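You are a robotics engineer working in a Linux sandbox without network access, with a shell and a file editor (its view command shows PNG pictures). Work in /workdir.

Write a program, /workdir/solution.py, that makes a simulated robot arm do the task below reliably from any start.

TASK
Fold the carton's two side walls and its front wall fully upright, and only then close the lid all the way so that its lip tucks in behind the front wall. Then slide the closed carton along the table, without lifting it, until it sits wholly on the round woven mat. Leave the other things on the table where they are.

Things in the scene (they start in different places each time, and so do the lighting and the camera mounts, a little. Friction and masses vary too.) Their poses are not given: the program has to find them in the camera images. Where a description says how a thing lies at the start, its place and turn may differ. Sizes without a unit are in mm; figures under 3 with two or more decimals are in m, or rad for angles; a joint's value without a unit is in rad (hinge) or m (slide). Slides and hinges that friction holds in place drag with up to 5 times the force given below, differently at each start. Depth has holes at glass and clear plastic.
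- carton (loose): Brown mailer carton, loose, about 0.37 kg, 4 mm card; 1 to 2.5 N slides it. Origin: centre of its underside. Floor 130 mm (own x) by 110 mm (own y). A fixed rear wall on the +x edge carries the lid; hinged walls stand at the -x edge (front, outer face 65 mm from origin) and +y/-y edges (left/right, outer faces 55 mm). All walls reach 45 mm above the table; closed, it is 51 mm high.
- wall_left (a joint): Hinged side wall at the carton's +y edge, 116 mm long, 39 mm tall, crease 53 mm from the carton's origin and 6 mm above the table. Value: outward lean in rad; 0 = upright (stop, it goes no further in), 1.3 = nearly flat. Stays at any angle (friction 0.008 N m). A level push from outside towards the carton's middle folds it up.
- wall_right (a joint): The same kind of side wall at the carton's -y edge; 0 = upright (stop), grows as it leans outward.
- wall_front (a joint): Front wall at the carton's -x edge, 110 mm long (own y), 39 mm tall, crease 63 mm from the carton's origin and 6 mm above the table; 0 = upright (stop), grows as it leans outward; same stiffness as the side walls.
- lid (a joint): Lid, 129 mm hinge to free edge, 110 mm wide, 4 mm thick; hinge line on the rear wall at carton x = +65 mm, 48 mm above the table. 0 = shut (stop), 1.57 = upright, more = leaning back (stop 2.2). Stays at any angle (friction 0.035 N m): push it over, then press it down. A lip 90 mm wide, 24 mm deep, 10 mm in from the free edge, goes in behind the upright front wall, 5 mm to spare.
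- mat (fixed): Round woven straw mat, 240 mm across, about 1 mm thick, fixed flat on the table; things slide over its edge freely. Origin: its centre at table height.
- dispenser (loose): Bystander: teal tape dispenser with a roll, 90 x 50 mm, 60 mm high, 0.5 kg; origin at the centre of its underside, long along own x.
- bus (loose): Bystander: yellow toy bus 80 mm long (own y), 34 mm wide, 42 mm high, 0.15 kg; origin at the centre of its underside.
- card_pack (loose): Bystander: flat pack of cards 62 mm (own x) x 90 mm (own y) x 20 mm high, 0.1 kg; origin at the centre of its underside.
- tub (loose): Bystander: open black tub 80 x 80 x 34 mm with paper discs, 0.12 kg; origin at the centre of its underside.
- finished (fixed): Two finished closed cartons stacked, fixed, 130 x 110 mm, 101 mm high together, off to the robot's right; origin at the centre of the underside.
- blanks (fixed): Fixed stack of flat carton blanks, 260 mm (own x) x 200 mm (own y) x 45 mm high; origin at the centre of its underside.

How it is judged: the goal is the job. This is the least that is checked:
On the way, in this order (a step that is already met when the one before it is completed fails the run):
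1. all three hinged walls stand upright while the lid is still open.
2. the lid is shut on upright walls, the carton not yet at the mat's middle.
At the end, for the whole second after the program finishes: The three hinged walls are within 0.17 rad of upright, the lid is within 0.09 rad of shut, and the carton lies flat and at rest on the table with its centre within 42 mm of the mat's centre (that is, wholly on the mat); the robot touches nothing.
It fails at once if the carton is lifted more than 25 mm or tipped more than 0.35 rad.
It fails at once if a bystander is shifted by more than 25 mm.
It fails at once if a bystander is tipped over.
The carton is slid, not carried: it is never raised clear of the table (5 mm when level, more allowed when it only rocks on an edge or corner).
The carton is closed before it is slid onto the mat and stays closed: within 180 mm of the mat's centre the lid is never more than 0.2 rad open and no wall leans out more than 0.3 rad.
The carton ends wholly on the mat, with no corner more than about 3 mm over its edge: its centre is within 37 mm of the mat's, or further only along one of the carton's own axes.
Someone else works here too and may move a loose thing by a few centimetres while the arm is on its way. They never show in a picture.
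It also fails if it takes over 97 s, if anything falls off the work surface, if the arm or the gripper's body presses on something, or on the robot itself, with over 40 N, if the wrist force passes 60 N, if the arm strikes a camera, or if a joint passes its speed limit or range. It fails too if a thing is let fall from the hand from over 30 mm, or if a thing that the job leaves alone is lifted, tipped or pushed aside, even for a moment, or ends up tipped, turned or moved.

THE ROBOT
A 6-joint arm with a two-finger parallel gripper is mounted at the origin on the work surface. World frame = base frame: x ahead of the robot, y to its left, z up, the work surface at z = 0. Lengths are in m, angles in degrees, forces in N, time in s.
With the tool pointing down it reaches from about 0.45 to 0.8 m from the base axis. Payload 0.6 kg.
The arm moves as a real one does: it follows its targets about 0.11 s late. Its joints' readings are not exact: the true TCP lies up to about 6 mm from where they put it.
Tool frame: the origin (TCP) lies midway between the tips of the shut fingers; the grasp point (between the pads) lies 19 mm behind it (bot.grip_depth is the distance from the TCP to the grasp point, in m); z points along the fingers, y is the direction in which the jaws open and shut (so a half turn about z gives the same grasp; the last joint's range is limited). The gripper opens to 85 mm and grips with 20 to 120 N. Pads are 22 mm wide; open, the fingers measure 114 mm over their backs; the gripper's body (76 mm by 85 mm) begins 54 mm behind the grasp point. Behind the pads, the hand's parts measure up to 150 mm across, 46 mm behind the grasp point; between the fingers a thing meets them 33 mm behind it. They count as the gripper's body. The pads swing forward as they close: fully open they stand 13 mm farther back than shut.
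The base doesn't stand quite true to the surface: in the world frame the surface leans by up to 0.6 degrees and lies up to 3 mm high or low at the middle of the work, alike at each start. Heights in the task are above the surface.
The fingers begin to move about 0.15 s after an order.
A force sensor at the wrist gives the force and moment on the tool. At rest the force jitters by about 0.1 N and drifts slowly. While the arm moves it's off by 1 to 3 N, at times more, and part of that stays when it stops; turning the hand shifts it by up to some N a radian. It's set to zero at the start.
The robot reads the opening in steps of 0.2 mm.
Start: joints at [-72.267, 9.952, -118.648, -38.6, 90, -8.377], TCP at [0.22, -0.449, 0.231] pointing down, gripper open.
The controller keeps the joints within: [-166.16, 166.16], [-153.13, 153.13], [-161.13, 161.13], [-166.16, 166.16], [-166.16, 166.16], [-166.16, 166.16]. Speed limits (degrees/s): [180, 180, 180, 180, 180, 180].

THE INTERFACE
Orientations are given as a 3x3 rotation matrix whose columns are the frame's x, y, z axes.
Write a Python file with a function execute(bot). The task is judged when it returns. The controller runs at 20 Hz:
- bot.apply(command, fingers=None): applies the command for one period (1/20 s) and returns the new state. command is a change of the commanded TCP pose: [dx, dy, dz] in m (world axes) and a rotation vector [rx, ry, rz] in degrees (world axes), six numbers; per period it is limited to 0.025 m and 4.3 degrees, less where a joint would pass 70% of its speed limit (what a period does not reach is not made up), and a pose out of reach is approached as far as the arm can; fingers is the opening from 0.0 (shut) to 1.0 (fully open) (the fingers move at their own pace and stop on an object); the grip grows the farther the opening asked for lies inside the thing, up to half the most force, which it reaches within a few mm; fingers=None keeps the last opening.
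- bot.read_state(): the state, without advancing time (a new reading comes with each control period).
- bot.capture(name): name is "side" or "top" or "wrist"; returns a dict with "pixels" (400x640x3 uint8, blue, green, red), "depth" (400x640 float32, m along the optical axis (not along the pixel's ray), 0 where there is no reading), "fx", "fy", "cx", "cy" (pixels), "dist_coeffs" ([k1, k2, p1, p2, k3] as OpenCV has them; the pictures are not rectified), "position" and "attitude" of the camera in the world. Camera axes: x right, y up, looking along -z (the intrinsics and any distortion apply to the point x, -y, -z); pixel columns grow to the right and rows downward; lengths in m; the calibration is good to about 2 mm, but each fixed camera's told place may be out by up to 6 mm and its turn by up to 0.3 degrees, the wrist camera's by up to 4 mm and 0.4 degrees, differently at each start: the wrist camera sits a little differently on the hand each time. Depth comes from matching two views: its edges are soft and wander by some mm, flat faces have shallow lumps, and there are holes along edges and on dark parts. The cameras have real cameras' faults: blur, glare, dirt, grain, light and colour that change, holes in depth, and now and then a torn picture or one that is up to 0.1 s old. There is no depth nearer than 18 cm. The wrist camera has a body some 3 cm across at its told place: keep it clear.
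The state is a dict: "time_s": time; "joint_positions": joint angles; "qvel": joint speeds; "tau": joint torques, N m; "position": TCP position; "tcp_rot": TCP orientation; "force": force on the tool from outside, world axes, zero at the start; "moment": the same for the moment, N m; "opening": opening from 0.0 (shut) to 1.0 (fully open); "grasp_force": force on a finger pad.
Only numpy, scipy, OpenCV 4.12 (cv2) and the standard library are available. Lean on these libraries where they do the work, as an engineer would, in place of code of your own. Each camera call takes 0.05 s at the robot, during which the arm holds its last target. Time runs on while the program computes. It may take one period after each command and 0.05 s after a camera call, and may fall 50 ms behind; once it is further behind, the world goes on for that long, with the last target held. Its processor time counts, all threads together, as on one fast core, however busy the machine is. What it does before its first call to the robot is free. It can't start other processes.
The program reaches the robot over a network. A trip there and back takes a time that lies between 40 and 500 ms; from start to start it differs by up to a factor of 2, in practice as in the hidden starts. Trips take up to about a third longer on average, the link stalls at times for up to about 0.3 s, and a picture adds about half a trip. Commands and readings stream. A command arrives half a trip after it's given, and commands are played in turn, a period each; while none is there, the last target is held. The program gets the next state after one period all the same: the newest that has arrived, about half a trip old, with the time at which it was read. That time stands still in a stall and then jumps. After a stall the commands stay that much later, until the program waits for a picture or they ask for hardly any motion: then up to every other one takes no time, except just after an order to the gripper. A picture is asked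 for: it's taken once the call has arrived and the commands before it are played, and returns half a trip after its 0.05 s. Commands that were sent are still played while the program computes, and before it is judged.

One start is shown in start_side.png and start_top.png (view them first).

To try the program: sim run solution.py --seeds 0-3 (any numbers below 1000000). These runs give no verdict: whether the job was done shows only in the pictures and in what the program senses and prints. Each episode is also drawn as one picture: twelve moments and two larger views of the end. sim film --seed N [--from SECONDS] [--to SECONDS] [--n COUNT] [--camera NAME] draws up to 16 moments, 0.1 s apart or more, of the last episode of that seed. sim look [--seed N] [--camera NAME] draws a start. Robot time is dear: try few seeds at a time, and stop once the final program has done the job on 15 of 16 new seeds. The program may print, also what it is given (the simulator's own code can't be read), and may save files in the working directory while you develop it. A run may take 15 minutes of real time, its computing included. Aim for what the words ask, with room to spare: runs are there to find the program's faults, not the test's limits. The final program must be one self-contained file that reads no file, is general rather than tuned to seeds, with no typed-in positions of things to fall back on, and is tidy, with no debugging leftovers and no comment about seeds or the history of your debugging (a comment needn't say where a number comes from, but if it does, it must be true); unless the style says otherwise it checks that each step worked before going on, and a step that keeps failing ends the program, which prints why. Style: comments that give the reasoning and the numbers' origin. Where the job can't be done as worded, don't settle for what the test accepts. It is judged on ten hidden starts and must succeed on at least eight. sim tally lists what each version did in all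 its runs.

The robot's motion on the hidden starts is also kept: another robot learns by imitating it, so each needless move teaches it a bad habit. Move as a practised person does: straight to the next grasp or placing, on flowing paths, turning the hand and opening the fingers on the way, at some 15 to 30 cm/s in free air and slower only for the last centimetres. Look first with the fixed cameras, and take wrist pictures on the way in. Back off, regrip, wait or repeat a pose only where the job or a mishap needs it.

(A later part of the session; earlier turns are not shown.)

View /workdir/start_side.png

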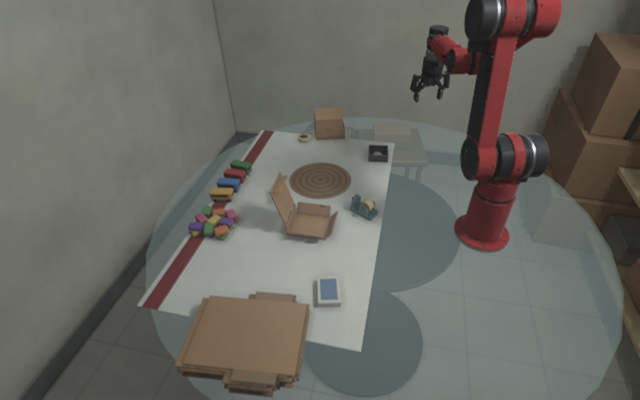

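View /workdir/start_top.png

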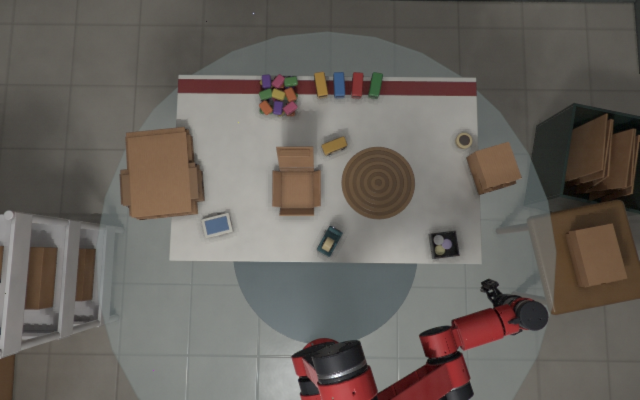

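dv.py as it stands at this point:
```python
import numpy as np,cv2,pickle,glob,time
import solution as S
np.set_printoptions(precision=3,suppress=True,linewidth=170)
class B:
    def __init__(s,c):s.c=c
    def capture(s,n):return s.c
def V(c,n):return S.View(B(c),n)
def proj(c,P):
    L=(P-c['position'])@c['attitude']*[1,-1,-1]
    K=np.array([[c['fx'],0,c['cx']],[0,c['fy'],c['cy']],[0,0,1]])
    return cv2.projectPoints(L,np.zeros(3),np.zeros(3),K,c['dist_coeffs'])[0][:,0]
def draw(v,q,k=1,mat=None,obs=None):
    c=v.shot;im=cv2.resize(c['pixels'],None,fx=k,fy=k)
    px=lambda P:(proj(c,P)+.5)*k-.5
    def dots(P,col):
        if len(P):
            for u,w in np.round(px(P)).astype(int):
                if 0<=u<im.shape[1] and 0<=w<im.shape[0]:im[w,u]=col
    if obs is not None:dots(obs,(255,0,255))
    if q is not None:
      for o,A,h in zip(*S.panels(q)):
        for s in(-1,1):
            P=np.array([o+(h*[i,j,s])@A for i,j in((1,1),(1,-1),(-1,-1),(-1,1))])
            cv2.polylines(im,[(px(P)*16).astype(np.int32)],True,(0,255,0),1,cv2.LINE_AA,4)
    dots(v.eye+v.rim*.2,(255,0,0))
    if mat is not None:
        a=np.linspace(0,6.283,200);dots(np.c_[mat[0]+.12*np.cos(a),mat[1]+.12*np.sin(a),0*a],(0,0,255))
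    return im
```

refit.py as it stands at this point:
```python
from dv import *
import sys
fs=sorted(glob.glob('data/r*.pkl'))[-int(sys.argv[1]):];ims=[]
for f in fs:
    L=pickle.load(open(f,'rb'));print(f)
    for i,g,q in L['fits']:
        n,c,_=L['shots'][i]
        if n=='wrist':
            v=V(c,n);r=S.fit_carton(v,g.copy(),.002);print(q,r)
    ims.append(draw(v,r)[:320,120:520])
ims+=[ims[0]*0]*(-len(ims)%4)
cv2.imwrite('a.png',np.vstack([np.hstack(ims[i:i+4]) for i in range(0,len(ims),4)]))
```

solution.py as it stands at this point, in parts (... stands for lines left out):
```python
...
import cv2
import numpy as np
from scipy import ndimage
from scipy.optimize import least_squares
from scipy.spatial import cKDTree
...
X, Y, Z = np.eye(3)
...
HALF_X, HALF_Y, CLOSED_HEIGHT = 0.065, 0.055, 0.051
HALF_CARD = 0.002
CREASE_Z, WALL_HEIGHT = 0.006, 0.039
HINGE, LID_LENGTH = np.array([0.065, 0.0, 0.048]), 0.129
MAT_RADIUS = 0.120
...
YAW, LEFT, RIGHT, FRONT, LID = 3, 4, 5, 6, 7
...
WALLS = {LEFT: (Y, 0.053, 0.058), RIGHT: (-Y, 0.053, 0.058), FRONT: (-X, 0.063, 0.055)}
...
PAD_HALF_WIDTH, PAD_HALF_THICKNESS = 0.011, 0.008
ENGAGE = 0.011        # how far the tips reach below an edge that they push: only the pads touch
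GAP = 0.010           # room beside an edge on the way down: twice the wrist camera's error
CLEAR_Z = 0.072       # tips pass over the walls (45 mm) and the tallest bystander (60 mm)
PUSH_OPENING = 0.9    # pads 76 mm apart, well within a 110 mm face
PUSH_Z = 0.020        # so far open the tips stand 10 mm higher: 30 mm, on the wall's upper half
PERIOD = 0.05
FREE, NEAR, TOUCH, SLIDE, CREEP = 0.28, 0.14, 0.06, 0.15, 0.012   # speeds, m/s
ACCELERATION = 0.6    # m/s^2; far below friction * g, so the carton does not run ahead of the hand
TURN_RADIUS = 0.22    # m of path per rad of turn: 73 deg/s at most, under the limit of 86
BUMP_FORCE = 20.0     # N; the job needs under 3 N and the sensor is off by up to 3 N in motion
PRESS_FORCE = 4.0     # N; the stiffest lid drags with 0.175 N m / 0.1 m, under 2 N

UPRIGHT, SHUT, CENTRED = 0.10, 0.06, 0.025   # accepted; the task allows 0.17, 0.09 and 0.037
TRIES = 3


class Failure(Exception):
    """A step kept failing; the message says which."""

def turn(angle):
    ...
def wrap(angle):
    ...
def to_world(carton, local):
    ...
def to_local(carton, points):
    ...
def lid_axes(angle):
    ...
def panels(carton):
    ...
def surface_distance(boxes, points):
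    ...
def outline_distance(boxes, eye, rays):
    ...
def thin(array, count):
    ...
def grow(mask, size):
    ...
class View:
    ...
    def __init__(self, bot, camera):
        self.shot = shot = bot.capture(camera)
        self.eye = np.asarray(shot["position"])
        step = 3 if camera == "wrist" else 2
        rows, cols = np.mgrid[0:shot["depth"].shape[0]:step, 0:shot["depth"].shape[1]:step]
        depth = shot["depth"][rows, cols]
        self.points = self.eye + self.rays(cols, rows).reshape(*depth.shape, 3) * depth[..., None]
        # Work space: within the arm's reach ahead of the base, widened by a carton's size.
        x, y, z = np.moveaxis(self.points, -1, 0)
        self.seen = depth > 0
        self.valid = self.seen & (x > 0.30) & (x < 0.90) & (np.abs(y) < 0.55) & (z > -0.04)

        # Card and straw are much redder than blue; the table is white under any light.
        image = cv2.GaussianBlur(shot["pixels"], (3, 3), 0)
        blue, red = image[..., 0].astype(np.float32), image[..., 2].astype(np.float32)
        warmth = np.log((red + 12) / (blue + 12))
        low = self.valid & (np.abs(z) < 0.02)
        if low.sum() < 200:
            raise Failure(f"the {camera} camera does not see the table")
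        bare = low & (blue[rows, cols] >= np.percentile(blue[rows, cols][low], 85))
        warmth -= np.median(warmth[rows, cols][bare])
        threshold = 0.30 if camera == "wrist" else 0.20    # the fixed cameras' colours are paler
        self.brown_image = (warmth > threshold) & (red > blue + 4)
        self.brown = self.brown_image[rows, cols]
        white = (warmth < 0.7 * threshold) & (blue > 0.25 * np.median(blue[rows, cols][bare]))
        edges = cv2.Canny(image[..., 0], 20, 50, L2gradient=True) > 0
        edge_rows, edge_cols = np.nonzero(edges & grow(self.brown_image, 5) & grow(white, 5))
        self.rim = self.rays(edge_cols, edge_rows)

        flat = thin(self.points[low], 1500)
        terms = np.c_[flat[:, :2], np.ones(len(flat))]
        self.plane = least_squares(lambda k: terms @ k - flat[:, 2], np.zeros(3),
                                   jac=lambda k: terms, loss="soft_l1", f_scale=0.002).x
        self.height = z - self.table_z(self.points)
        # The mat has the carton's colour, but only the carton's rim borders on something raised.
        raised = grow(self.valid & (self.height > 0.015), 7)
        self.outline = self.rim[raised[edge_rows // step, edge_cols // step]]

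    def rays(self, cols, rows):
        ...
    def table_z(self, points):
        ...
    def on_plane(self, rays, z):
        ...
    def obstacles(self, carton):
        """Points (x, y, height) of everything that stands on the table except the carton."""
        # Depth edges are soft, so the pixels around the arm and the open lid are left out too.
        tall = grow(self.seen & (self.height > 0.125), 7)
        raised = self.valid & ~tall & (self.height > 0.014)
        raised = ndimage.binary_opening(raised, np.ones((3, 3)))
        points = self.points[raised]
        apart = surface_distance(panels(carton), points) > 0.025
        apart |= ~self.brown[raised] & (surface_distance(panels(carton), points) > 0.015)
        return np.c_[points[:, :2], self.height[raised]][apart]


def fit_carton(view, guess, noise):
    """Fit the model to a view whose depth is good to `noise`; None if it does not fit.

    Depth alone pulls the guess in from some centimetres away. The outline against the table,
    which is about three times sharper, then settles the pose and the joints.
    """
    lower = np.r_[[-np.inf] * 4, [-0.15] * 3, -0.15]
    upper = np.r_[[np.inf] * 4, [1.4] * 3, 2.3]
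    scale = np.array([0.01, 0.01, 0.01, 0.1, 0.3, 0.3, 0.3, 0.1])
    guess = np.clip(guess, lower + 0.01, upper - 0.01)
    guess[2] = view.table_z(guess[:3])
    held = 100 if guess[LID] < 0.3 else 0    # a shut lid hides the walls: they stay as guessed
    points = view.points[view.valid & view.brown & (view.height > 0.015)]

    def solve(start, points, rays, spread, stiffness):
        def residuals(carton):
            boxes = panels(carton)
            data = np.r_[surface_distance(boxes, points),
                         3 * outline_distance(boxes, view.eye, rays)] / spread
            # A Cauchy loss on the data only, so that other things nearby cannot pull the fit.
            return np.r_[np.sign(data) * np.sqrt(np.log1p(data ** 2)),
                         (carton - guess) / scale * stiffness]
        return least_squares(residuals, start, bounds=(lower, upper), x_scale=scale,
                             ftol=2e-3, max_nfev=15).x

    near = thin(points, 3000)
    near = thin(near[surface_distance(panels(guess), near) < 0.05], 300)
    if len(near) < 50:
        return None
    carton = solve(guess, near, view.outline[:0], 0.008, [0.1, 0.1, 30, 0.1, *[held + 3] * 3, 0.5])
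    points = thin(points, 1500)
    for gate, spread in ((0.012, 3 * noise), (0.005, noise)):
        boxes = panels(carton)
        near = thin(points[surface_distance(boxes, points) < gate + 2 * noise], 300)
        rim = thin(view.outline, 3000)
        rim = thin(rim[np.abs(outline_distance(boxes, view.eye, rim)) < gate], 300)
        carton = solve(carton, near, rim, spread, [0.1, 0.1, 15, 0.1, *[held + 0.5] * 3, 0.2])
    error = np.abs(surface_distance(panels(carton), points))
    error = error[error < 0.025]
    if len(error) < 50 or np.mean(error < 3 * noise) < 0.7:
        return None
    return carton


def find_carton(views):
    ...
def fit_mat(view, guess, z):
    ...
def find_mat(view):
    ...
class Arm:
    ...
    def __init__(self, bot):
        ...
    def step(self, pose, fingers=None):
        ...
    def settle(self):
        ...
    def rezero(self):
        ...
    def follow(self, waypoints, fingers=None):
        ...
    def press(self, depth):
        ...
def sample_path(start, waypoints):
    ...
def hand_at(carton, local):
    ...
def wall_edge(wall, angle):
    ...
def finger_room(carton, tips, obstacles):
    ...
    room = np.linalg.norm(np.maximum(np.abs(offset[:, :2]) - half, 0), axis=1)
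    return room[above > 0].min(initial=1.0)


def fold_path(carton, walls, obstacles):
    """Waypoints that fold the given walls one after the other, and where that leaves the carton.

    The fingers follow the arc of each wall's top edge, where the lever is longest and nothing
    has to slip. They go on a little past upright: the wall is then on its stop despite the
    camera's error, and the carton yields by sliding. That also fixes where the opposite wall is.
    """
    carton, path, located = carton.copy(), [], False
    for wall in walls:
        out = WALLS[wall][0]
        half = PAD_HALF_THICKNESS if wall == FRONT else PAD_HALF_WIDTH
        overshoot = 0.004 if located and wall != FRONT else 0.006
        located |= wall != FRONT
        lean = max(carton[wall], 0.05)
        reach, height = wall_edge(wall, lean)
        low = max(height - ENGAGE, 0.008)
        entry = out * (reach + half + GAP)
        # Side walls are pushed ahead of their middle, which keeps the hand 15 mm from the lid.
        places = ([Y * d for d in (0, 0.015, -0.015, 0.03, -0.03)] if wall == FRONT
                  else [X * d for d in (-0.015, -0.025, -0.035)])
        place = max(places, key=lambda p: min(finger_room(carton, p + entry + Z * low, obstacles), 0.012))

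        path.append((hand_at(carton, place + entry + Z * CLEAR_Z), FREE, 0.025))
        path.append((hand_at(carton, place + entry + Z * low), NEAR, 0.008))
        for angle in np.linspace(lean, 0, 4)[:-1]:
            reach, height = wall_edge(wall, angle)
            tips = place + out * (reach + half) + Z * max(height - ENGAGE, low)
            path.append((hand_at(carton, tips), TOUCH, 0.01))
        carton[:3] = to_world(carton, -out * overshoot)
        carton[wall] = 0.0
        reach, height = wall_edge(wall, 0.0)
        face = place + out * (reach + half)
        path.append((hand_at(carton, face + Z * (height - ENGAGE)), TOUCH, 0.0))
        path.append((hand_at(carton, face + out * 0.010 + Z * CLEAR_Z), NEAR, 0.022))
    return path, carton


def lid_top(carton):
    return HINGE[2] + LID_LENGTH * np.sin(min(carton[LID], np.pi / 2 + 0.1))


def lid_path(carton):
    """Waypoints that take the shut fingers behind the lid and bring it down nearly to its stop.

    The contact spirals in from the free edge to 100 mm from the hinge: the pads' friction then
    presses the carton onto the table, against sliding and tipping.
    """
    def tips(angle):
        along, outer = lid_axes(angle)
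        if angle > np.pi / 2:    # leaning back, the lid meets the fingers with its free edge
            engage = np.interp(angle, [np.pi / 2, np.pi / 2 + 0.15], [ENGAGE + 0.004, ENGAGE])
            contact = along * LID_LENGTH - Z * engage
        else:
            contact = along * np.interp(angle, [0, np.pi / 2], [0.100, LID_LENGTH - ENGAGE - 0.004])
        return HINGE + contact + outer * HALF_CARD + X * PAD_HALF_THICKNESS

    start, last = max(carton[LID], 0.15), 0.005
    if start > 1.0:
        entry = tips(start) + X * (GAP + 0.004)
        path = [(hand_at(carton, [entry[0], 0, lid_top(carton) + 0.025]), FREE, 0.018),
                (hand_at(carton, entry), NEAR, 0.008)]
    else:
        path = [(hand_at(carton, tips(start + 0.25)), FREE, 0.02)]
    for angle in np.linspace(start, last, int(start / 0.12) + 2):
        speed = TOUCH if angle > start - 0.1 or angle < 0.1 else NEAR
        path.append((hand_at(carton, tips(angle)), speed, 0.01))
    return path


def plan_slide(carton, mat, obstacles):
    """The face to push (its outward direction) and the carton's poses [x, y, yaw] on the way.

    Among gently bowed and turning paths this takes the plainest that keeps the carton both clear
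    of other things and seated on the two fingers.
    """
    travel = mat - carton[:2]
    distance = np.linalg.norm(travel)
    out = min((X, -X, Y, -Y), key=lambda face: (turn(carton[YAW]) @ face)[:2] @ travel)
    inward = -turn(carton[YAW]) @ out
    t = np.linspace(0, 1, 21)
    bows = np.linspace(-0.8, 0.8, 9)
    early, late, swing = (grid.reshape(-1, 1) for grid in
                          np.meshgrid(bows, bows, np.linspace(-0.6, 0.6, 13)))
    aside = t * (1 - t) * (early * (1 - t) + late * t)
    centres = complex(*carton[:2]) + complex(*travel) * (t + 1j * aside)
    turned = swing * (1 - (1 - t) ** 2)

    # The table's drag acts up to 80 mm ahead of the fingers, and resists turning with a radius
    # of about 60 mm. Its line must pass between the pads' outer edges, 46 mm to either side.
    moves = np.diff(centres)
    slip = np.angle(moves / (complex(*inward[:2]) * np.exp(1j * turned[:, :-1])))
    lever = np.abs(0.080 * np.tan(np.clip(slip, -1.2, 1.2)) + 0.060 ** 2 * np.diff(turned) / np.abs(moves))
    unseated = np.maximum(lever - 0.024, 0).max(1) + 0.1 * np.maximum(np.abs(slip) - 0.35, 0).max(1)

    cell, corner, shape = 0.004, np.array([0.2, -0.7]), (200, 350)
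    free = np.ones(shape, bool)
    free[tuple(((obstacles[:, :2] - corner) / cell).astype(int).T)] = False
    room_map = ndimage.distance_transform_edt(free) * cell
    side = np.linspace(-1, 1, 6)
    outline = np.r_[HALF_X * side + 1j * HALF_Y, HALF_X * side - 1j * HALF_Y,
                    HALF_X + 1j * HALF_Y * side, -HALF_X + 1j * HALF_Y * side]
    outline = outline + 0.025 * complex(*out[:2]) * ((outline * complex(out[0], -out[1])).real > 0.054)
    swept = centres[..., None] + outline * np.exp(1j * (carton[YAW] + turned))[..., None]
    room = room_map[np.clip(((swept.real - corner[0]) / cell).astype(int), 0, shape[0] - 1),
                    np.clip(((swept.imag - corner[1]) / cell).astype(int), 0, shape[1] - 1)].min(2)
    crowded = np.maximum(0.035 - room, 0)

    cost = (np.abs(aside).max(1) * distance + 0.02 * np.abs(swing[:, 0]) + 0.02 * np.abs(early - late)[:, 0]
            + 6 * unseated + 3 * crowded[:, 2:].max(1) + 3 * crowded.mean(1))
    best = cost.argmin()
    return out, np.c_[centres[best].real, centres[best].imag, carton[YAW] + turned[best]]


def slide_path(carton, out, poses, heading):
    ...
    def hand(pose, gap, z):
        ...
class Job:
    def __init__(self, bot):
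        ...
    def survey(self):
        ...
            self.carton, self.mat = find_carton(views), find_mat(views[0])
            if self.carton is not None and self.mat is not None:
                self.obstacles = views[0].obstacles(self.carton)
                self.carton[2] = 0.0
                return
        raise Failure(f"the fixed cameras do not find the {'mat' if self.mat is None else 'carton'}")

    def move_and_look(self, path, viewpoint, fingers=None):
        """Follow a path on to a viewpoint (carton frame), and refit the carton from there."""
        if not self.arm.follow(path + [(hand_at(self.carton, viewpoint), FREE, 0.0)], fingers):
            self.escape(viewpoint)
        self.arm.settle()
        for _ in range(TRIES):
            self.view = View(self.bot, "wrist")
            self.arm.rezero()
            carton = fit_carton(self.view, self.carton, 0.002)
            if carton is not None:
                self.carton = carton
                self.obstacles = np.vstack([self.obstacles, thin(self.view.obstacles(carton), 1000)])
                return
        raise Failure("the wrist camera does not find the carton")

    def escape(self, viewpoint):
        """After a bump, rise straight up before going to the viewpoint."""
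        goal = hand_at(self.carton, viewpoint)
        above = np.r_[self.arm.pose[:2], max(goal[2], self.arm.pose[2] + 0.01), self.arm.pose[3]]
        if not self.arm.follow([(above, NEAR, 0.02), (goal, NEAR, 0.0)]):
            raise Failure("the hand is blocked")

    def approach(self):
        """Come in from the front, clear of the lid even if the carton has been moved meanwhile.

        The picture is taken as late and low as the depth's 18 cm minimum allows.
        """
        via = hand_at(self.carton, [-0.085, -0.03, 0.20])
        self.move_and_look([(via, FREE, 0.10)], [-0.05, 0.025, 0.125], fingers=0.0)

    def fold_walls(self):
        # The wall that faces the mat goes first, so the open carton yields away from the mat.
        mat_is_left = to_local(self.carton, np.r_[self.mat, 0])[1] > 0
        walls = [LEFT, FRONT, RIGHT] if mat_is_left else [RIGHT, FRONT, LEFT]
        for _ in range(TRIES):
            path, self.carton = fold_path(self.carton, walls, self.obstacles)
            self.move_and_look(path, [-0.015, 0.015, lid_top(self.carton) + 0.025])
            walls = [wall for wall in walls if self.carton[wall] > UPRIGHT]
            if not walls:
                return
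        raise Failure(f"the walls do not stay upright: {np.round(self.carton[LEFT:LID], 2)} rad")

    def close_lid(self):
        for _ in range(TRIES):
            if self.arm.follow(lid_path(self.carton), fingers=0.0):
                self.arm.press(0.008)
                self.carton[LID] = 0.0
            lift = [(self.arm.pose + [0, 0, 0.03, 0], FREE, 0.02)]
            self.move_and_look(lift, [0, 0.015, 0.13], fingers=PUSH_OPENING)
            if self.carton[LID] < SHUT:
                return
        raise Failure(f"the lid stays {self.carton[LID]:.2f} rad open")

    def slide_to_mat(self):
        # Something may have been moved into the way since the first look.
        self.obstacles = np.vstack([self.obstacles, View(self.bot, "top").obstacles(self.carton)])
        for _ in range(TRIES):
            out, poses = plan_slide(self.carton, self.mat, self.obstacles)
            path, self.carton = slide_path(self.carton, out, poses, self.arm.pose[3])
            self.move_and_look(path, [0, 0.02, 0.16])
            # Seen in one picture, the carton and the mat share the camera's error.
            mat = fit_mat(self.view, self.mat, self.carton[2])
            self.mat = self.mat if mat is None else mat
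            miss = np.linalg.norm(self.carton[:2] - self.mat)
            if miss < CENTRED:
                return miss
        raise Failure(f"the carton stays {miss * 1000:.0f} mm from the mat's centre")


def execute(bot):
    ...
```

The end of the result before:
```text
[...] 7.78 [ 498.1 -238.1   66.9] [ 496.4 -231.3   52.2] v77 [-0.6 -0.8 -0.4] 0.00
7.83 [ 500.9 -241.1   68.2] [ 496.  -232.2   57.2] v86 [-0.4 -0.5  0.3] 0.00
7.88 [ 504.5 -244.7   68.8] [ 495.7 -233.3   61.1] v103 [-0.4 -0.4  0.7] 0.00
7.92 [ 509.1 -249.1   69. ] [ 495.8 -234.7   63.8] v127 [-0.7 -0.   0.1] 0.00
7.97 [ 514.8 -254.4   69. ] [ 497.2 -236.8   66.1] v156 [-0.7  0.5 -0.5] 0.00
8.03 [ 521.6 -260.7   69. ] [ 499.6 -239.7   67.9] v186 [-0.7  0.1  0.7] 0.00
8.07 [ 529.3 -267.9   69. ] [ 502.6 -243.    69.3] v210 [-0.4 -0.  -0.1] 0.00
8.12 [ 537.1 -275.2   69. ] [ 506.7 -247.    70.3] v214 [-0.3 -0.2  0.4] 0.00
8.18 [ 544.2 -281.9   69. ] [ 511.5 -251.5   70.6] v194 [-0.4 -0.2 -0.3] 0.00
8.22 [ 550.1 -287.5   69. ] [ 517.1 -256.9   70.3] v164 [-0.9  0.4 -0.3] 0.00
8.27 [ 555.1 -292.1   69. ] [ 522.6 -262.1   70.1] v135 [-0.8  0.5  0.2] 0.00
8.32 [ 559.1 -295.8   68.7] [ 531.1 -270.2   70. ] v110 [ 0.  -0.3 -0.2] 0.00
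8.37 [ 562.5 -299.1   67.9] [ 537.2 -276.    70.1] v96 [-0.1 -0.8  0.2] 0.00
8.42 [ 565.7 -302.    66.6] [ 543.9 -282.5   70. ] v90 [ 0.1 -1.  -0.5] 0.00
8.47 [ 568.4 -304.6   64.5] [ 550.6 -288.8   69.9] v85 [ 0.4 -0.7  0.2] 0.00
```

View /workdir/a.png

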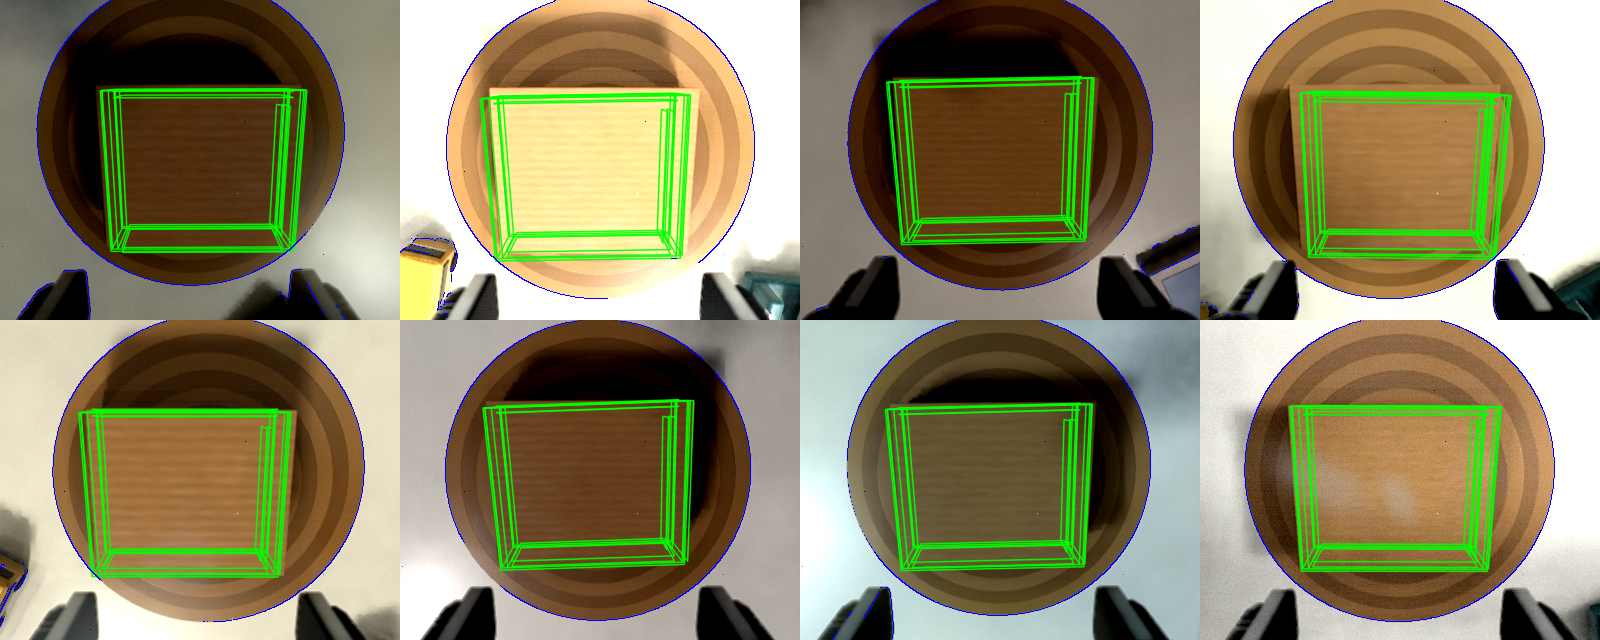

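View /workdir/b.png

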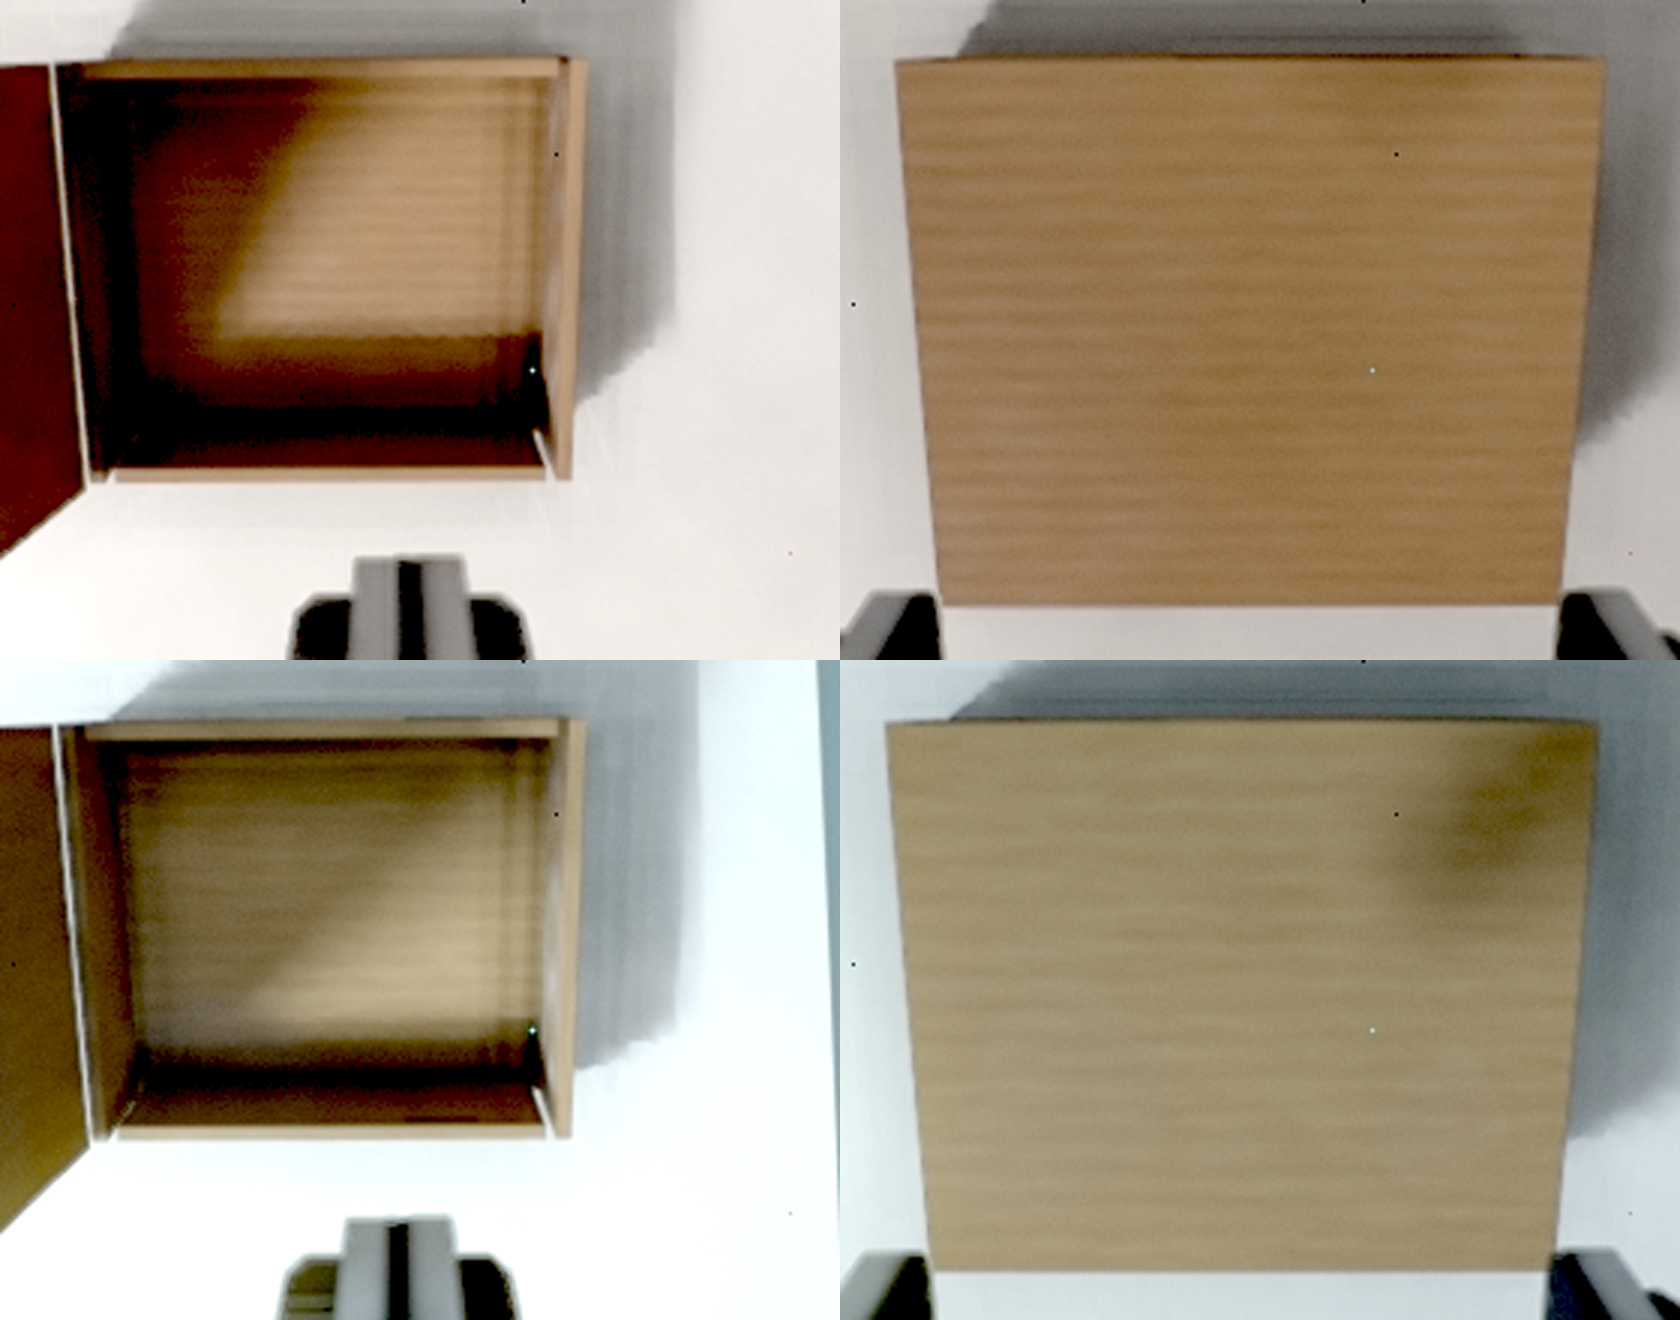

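```bash
cd /workdir; python3 - <<'E'
s=open('solution.py').read()
def rep(a,b):
    global s
    assert s.count(a)==1,a
    s=s.replace(a,b)
rep("cv2.Canny(image[..., 0], 20, 50, L2gradient=True)","cv2.Canny(image, 20, 50, L2gradient=True)")
rep("0.10, 0.06, 0.025 ","0.12, 0.06, 0.025 ")
# walls
rep('''    The fingers follow the arc of each wall's top edge, where the lever is longest and nothing
    has to slip. They go on a little past upright: the wall is then on its stop despite the
    camera's error, and the carton yields by sliding. That also fixes where the opposite wall is.
''','''    The fingers follow the arc of each wall's top edge, where the lever is longest, and sink a
    little over the last 0.2 rad, so that their friction holds the carton down against a stiff
    crease. They go on past upright: the wall is then on its stop despite the camera's error, and
    the carton yields by sliding. That also fixes where the opposite wall is.
''')
rep("lean = max(carton[wall], 0.05)","lean = max(carton[wall], 0.25)")
rep("np.linspace(lean, 0, 4)[:-1]","np.linspace(lean, 0.2, 3)")
rep('''        reach, height = wall_edge(wall, 0.0)
        face = place + out * (reach + half)
        path.append((hand_at(carton, face + Z * (height - ENGAGE)), TOUCH, 0.0))
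        path.append((hand_at(carton, face + out * 0.010 + Z * CLEAR_Z), NEAR, 0.022))
''','''        face = place + out * (wall_edge(wall, 0.0)[0] + half)
        path.append((hand_at(carton, face + Z * (tips[2] - 0.002)), TOUCH, 0.0))
        # After the last wall the hand rises until its knuckles are above the lid's lip.
        rise = 0.115 if wall == walls[-1] else CLEAR_Z
        path.append((hand_at(carton, face + (out * 0.15 + Z) * (rise - tips[2]) + Z * tips[2]), NEAR, 0.025))
''')
rep('''(hand_at(carton, face + (out * 0.15 + Z) * (rise - tips[2]) + Z * tips[2]), NEAR, 0.025)''','''(hand_at(carton, face + out * 0.010 + Z * rise), NEAR, 0.025)''')
# lid
a=s.index("def lid_top");b=s.index("    if start > 1.0:")
s=s[:a]+'''def lid_top(carton):
    return HINGE[2] + LID_LENGTH * np.sin(min(carton[LID], np.pi / 2))


def lid_path(carton):
    """Waypoints that take the shut fingers behind the lid and bring it down to its stop.

    The stiffest lid needs 1.4 N at its edge, which can slide the carton. So the fingers keep
    slipping towards the hinge, and their friction presses the carton onto the table. Only on a
    lid over 0.35 rad past upright, where that drag would pull it further open, they ride the edge.
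    """
    start, upright = max(carton[LID], 0.15), np.pi / 2
    knee = np.clip(start, upright, upright + 0.35)

    def height(angle):
        return LID_LENGTH * np.sin(max(angle, knee)) - ENGAGE - 0.012 * max(knee - angle, 0)

    def tips(angle):
        along, outer = lid_axes(angle)
        if angle > upright:    # leaning back, the lid meets the fingers with its free edge
            contact = X * along[0] * LID_LENGTH + Z * height(angle)
        else:
            contact = along * np.interp(angle, [0, upright], [0.095, height(upright)])
        return HINGE + contact + outer * HALF_CARD + X * PAD_HALF_THICKNESS

'''+s[b:]
rep("np.linspace(start, last, int","np.linspace(start, 0.005, int")
# job
a=s.index("    def move_and_look");b=s.index("    def escape")
s=s[:a]+'''    def move_and_look(self, path, expected, viewpoint, fingers=None, on_mat=False):
        """Follow a path that should leave the carton as `expected`, go on to a viewpoint (in the
        carton's frame) and see from there how the carton really is."""
        if not self.arm.follow(path + [(hand_at(expected, viewpoint), FREE, 0.0)], fingers):
            self.escape(viewpoint)
        self.arm.settle()
        for _ in range(TRIES):
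            self.view = View(self.bot, "wrist")
            self.arm.rezero()
            if on_mat:    # brown on brown, the carton shows no outline
                self.view.outline = self.view.outline[:0]
            for done in (1, 0.75, 0.5, 0.25, 0):    # the move may have worked only in part
                carton = fit_carton(self.view, self.carton + done * (expected - self.carton), 0.002)
                if carton is not None:
                    self.carton = carton
                    self.obstacles = np.vstack([self.obstacles, thin(self.view.obstacles(carton), 1000)])
                    return
        raise Failure("the wrist camera does not find the carton")

'''+s[b:]
rep("self.move_and_look([(via, FREE, 0.10)], [-0.05","self.move_and_look([(via, FREE, 0.10)], self.carton, [-0.05")
rep('''            path, self.carton = fold_path(self.carton, walls, self.obstacles)
            self.move_and_look(path, [-0.015, 0.015, lid_top(self.carton) + 0.025])
            walls = [wall for wall in walls if self.carton[wall] > UPRIGHT]
''','''            path, folded = fold_path(self.carton, walls, self.obstacles)
            self.move_and_look(path, folded, [-0.02, 0.015, lid_top(folded) + 0.022])
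            walls = [wall for wall in order if self.carton[wall] > UPRIGHT]
''')
rep("        walls = [LEFT, FRONT, RIGHT] if","        walls = order = [LEFT, FRONT, RIGHT] if")
rep('''            if self.arm.follow(lid_path(self.carton), fingers=0.0):
                self.arm.press(0.008)
                self.carton[LID] = 0.0
            lift = [(self.arm.pose + [0, 0, 0.03, 0], FREE, 0.02)]
            self.move_and_look(lift, [0, 0.015, 0.13], fingers=PUSH_OPENING)
''','''            if self.arm.follow(lid_path(self.carton), fingers=0.0):
                self.arm.press(0.008)
                lift = [(self.arm.pose + [0, 0, 0.03, 0], FREE, 0.02)]
                shut = np.r_[self.carton[:LID], 0.0]
                self.move_and_look(lift, shut, [0, 0.015, 0.13], fingers=PUSH_OPENING)
            else:
                viewpoint = [-0.02, 0.015, lid_top(self.carton) + 0.022]
                self.escape(viewpoint)
                self.move_and_look([], self.carton, viewpoint)
''')
rep('''            path, self.carton = slide_path(self.carton, out, poses, self.arm.pose[3])
            self.move_and_look(path, [0, 0.02, 0.16])
''','''            path, moved = slide_path(self.carton, out, poses, self.arm.pose[3])
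            self.move_and_look(path, moved, [0, 0.02, 0.16], on_mat=True)
            if self.carton[LID] > SHUT:
                raise Failure(f"the lid came open by {self.carton[LID]:.2f} rad on the way to the mat")
''')
rep("lid_top(carton) + 0.025]","lid_top(carton) + 0.022]")
open('solution.py','w').write(s)
E
cat > stress.py <<'E'
from dv import *
rng=np.random.default_rng(1);ims=[]
for f in sorted(glob.glob('data/r*.pkl')):
    L=pickle.load(open(f,'rb'));W=[(V(L['shots'][i][1],'wrist'),g,q) for i,g,q in L['fits'] if L['shots'][i][0]=='wrist']
    v,g,q=W[0];ref=S.fit_carton(v,q.copy(),.002);bad=none=0;mx=np.zeros(8)
    for k in range(20):
        a=rng.uniform(0,7);g=ref+np.r_[.045*np.cos(a),.045*np.sin(a),0,rng.uniform(-.25,.25),rng.uniform(-.3,.3,3),rng.uniform(-.1,.1)]
        r=S.fit_carton(v,g,.002)
        if r is None:none+=1
        else:
            e=abs(r-ref);bad+=(e[:2].max()>.004 or e[4:7].max()>.2);mx=np.maximum(mx,e)
    g=ref.copy();g[4:7]=0
    print(f[-10:],'none',none,'bad',bad,mx,'| walls from 0:',(S.fit_carton(v,g,.002)-ref)[4:7],'| folded',S.fit_carton(W[1][0],W[1][1].copy(),.002)[4:7], 'lid from 0',S.fit_carton(W[1][0],np.r_[W[1][1][:7],0],.002))
    v,g,q=W[3];v.outline=v.outline[:0];r=S.fit_carton(v,g+[.02,-.02,0,.15,0,0,0,0],.002);ims.append(draw(v,r)[:320,120:520])
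ims+=[ims[0]*0]*(-len(ims)%4)
cv2.imwrite('a.png',np.vstack([np.hstack(ims[i:i+4]) for i in range(0,len(ims),4)]))
E
OMP_NUM_THREADS=1 python3 stress.py
cat > pl.py <<'E'
from dv import *
import sys
from scipy.spatial import cKDTree
ims=[]
for f in sorted(glob.glob('data/r*.pkl'))[-int(sys.argv[1]):]:
    L=pickle.load(open(f,'rb'))
    if not L['plans']:continue
    c,m,o,(out,P)=L['plans'][0]
    im=np.full((300,500,3),255,np.uint8);px=lambda p:np.c_[250-p[...,1].ravel()*500,(.9-p[...,0].ravel())*500].astype(np.int32)
    for u in px(o):cv2.circle(im,tuple(u),1,(200,0,200),-1)
    cv2.circle(im,tuple(px(m)[0]),60,(0,120,200));room=1
    for k,p in enumerate(P):
        B=np.array([[.065,.055,0],[.065,-.055,0],[-.065,-.055,0],[-.065,.055,0]])@S.turn(p[2]).T+[*p[:2],0]
        room=min(room,np.linalg.norm(np.maximum(abs((o-[*p[:2],0])@S.turn(p[2]))[:,:2]-[.065,.055],0),axis=1).min())
        if k%4==0:cv2.polylines(im,[px(B)],True,(0,140,0))
    d=np.diff(P[:,0]+1j*P[:,1]);n=-out;sl=np.angle(d/(complex(*n[:2])*np.exp(1j*P[:-1,2])))
    cv2.putText(im,'%s room %.0f slip %.2f'%(f[-10:-4],room*1e3,abs(sl).max()),(5,290),0,.5,(0,0,0));ims.append(im)
ims+=[ims[0]*0]*(-len(ims)%4)
cv2.imwrite('b.png',np.vstack([np.hstack(ims[i:i+4]) for i in range(0,len(ims),4)]))
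E
python3 pl.py 8
```

View /workdir/a.png

View /workdir/b.png

```text
941289.pkl none 0 bad 0 [0.    0.    0.    0.    0.002 0.002 0.002 0.001] | walls from 0: [-0. -0. -0.] | folded [-0.009 -0.022  0.022] lid from 0 [ 0.542 -0.267 -0.001  0.276 -0.001 -0.     0.005  1.745]
941316.pkl none 0 bad 0 [0.    0.    0.    0.002 0.009 0.007 0.005 0.006] | walls from 0: [-0.001  0.     0.001] | folded [-0.013  0.019  0.032] lid from 0 [ 0.581  0.111 -0.004 -0.42   0.003 -0.     0.    -0.15 ]
084203.pkl none 0 bad 0 [0.    0.    0.    0.    0.005 0.001 0.001 0.001] | walls from 0: [-0.001 -0.    -0.   ] | folded [-0.011  0.045  0.018] lid from 0 [ 0.482 -0.263 -0.002 -0.218  0.002  0.002 -0.    -0.15 ]
084313.pkl none 0 bad 0 [0.    0.    0.    0.    0.002 0.    0.001 0.   ] | walls from 0: [-0. -0. -0.] | folded [-0.012 -0.033  0.028] lid from 0 [ 0.578  0.101 -0.007 -0.331 -0.001 -0.001  0.001 -0.116]
084760.pkl none 0 bad 0 [0.    0.    0.    0.    0.003 0.001 0.001 0.001] | walls from 0: [-0. -0. -0.] | folded [-0.001  0.05   0.031] lid from 0 [ 0.579  0.237 -0.006 -0.257  0.003 -0.    -0.002 -0.15 ]
084922.pkl none 0 bad 0 [0.    0.    0.    0.001 0.014 0.009 0.007 0.079] | walls from 0: [-0.374  0.007  0.001] | folded [-0.004  0.024  0.033] lid from 0 [ 0.575 -0.212 -0.001  0.194  0.     0.     0.003  1.784]
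102103.pkl none 0 bad 0 [0.    0.    0.001 0.001 0.012 0.006 0.004 0.003] | walls from 0: [-0.004 -0.    -0.001] | folded [-0.003  0.012  0.022] lid from 0 [ 0.463 -0.193 -0.002 -0.133 -0.     0.    -0.006 -0.15 ]
102611.pkl none 0 bad 0 [0.    0.    0.    0.001 0.009 0.006 0.008 0.076] | walls from 0: [-0.  0.  0.] | folded [ 0.004 -0.026  0.025] lid from 0 [ 0.651  0.125 -0.004 -0.311  0.001 -0.     0.004  1.614]
```

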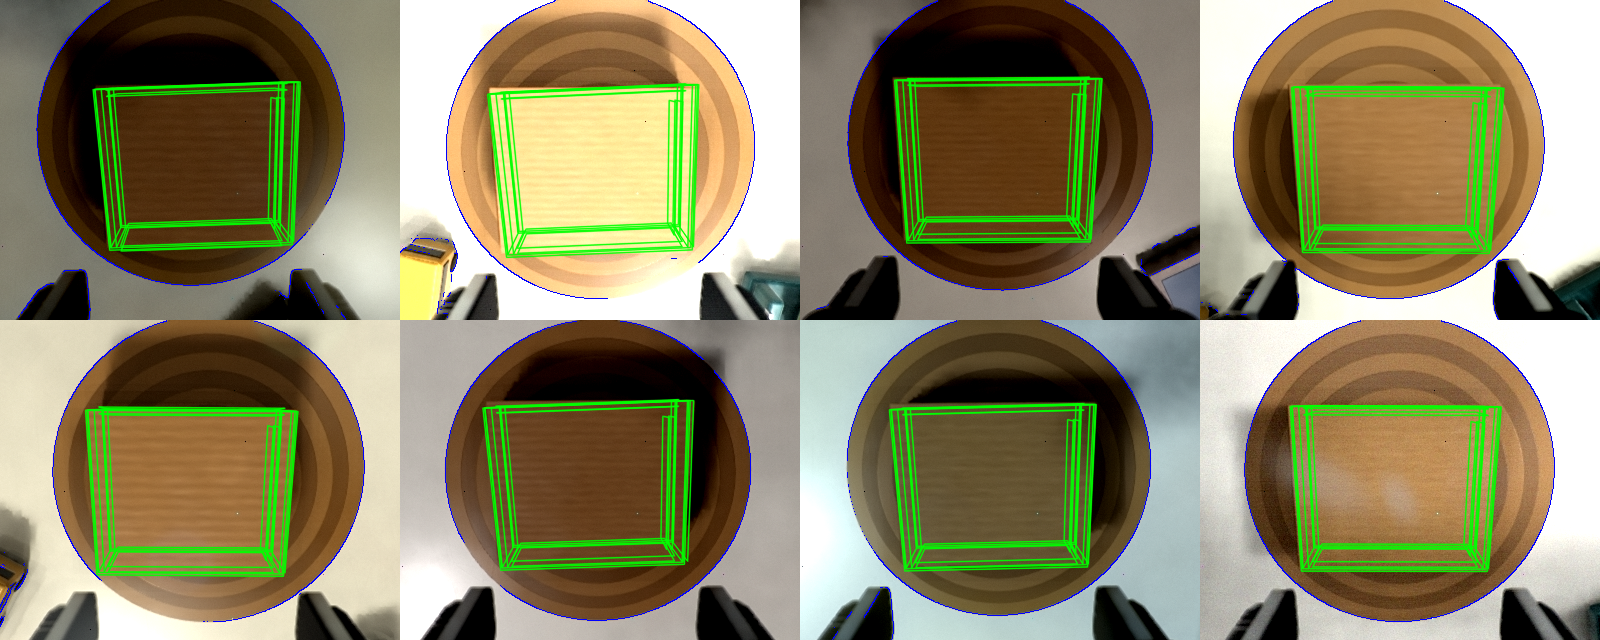

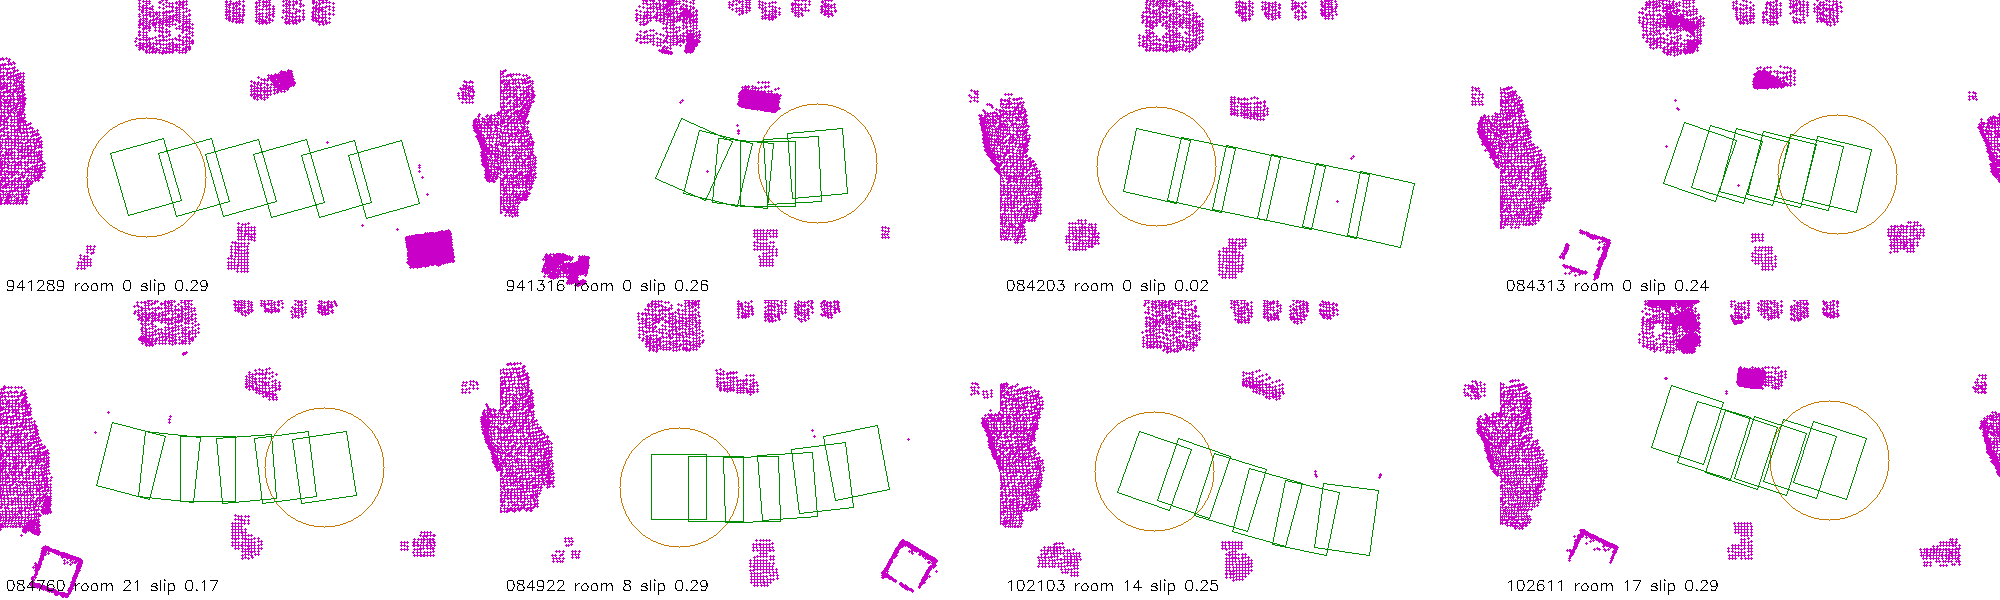

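```bash
cd /workdir; python3 - <<'E'
s=open('solution.py').read()
def rep(a,b):
    global s
    assert s.count(a)==1,a
    s=s.replace(a,b)
a=s.index("        # Depth edges are soft");b=s.index("def fit_carton")
s=s[:a]+'''        # Depth edges are soft: pixels around the arm and the carton hang in mid-air, so they are
        # left out, and so are specks. The rest is widened by a pixel, as its edges sag too.
        raised = self.valid & (self.height > 0.012)
        own = self.seen & (self.height > 0.125)
        own[raised] |= surface_distance(panels(carton), self.points[raised]) < 0.010
        raised = ndimage.binary_opening(raised & ~grow(own, 7), np.ones((3, 3)))
        tops = ndimage.maximum_filter(np.where(raised, self.height, 0), 3)
        return np.dstack([self.points[..., :2], tops])[self.valid & (tops > 0)]


'''+s[b:]
rep("np.mean(error < 3 * noise) < 0.7:","np.mean(error < 3 * noise) < 0.7 or carton[LID] < -0.08:")
rep("lever - 0.024","lever - 0.028")
rep("np.maximum(0.035 - room, 0)","np.maximum(0.040 - room, 0)")
open('solution.py','w').write(s)
s=open('pl.py').read()
s=s.replace("    im=np.full","""    if len(sys.argv)>2:
        o=[]
        for j,(n,sh,_) in enumerate(L['shots']):
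            q=[x[2] for x in L['fits'] if x[0]<=j][-1]
            if n!='side' and j<len(L['shots'])-1:o.append(V(sh,n).obstacles(q))
        o=np.vstack(o);t=time.process_time();out,P=S.plan_slide(c,m,o);print(time.process_time()-t)
    im=np.full""")
open('pl.py','w').write(s)
E
python3 pl.py 8 re
```

View /workdir/b.png

```text
0.041979448999999947
0.023503467000000056
0.01743404099999979
0.01676341899999989
0.017579169999999866
0.022306696000000015
0.017959829999999677
0.01788877099999997
```

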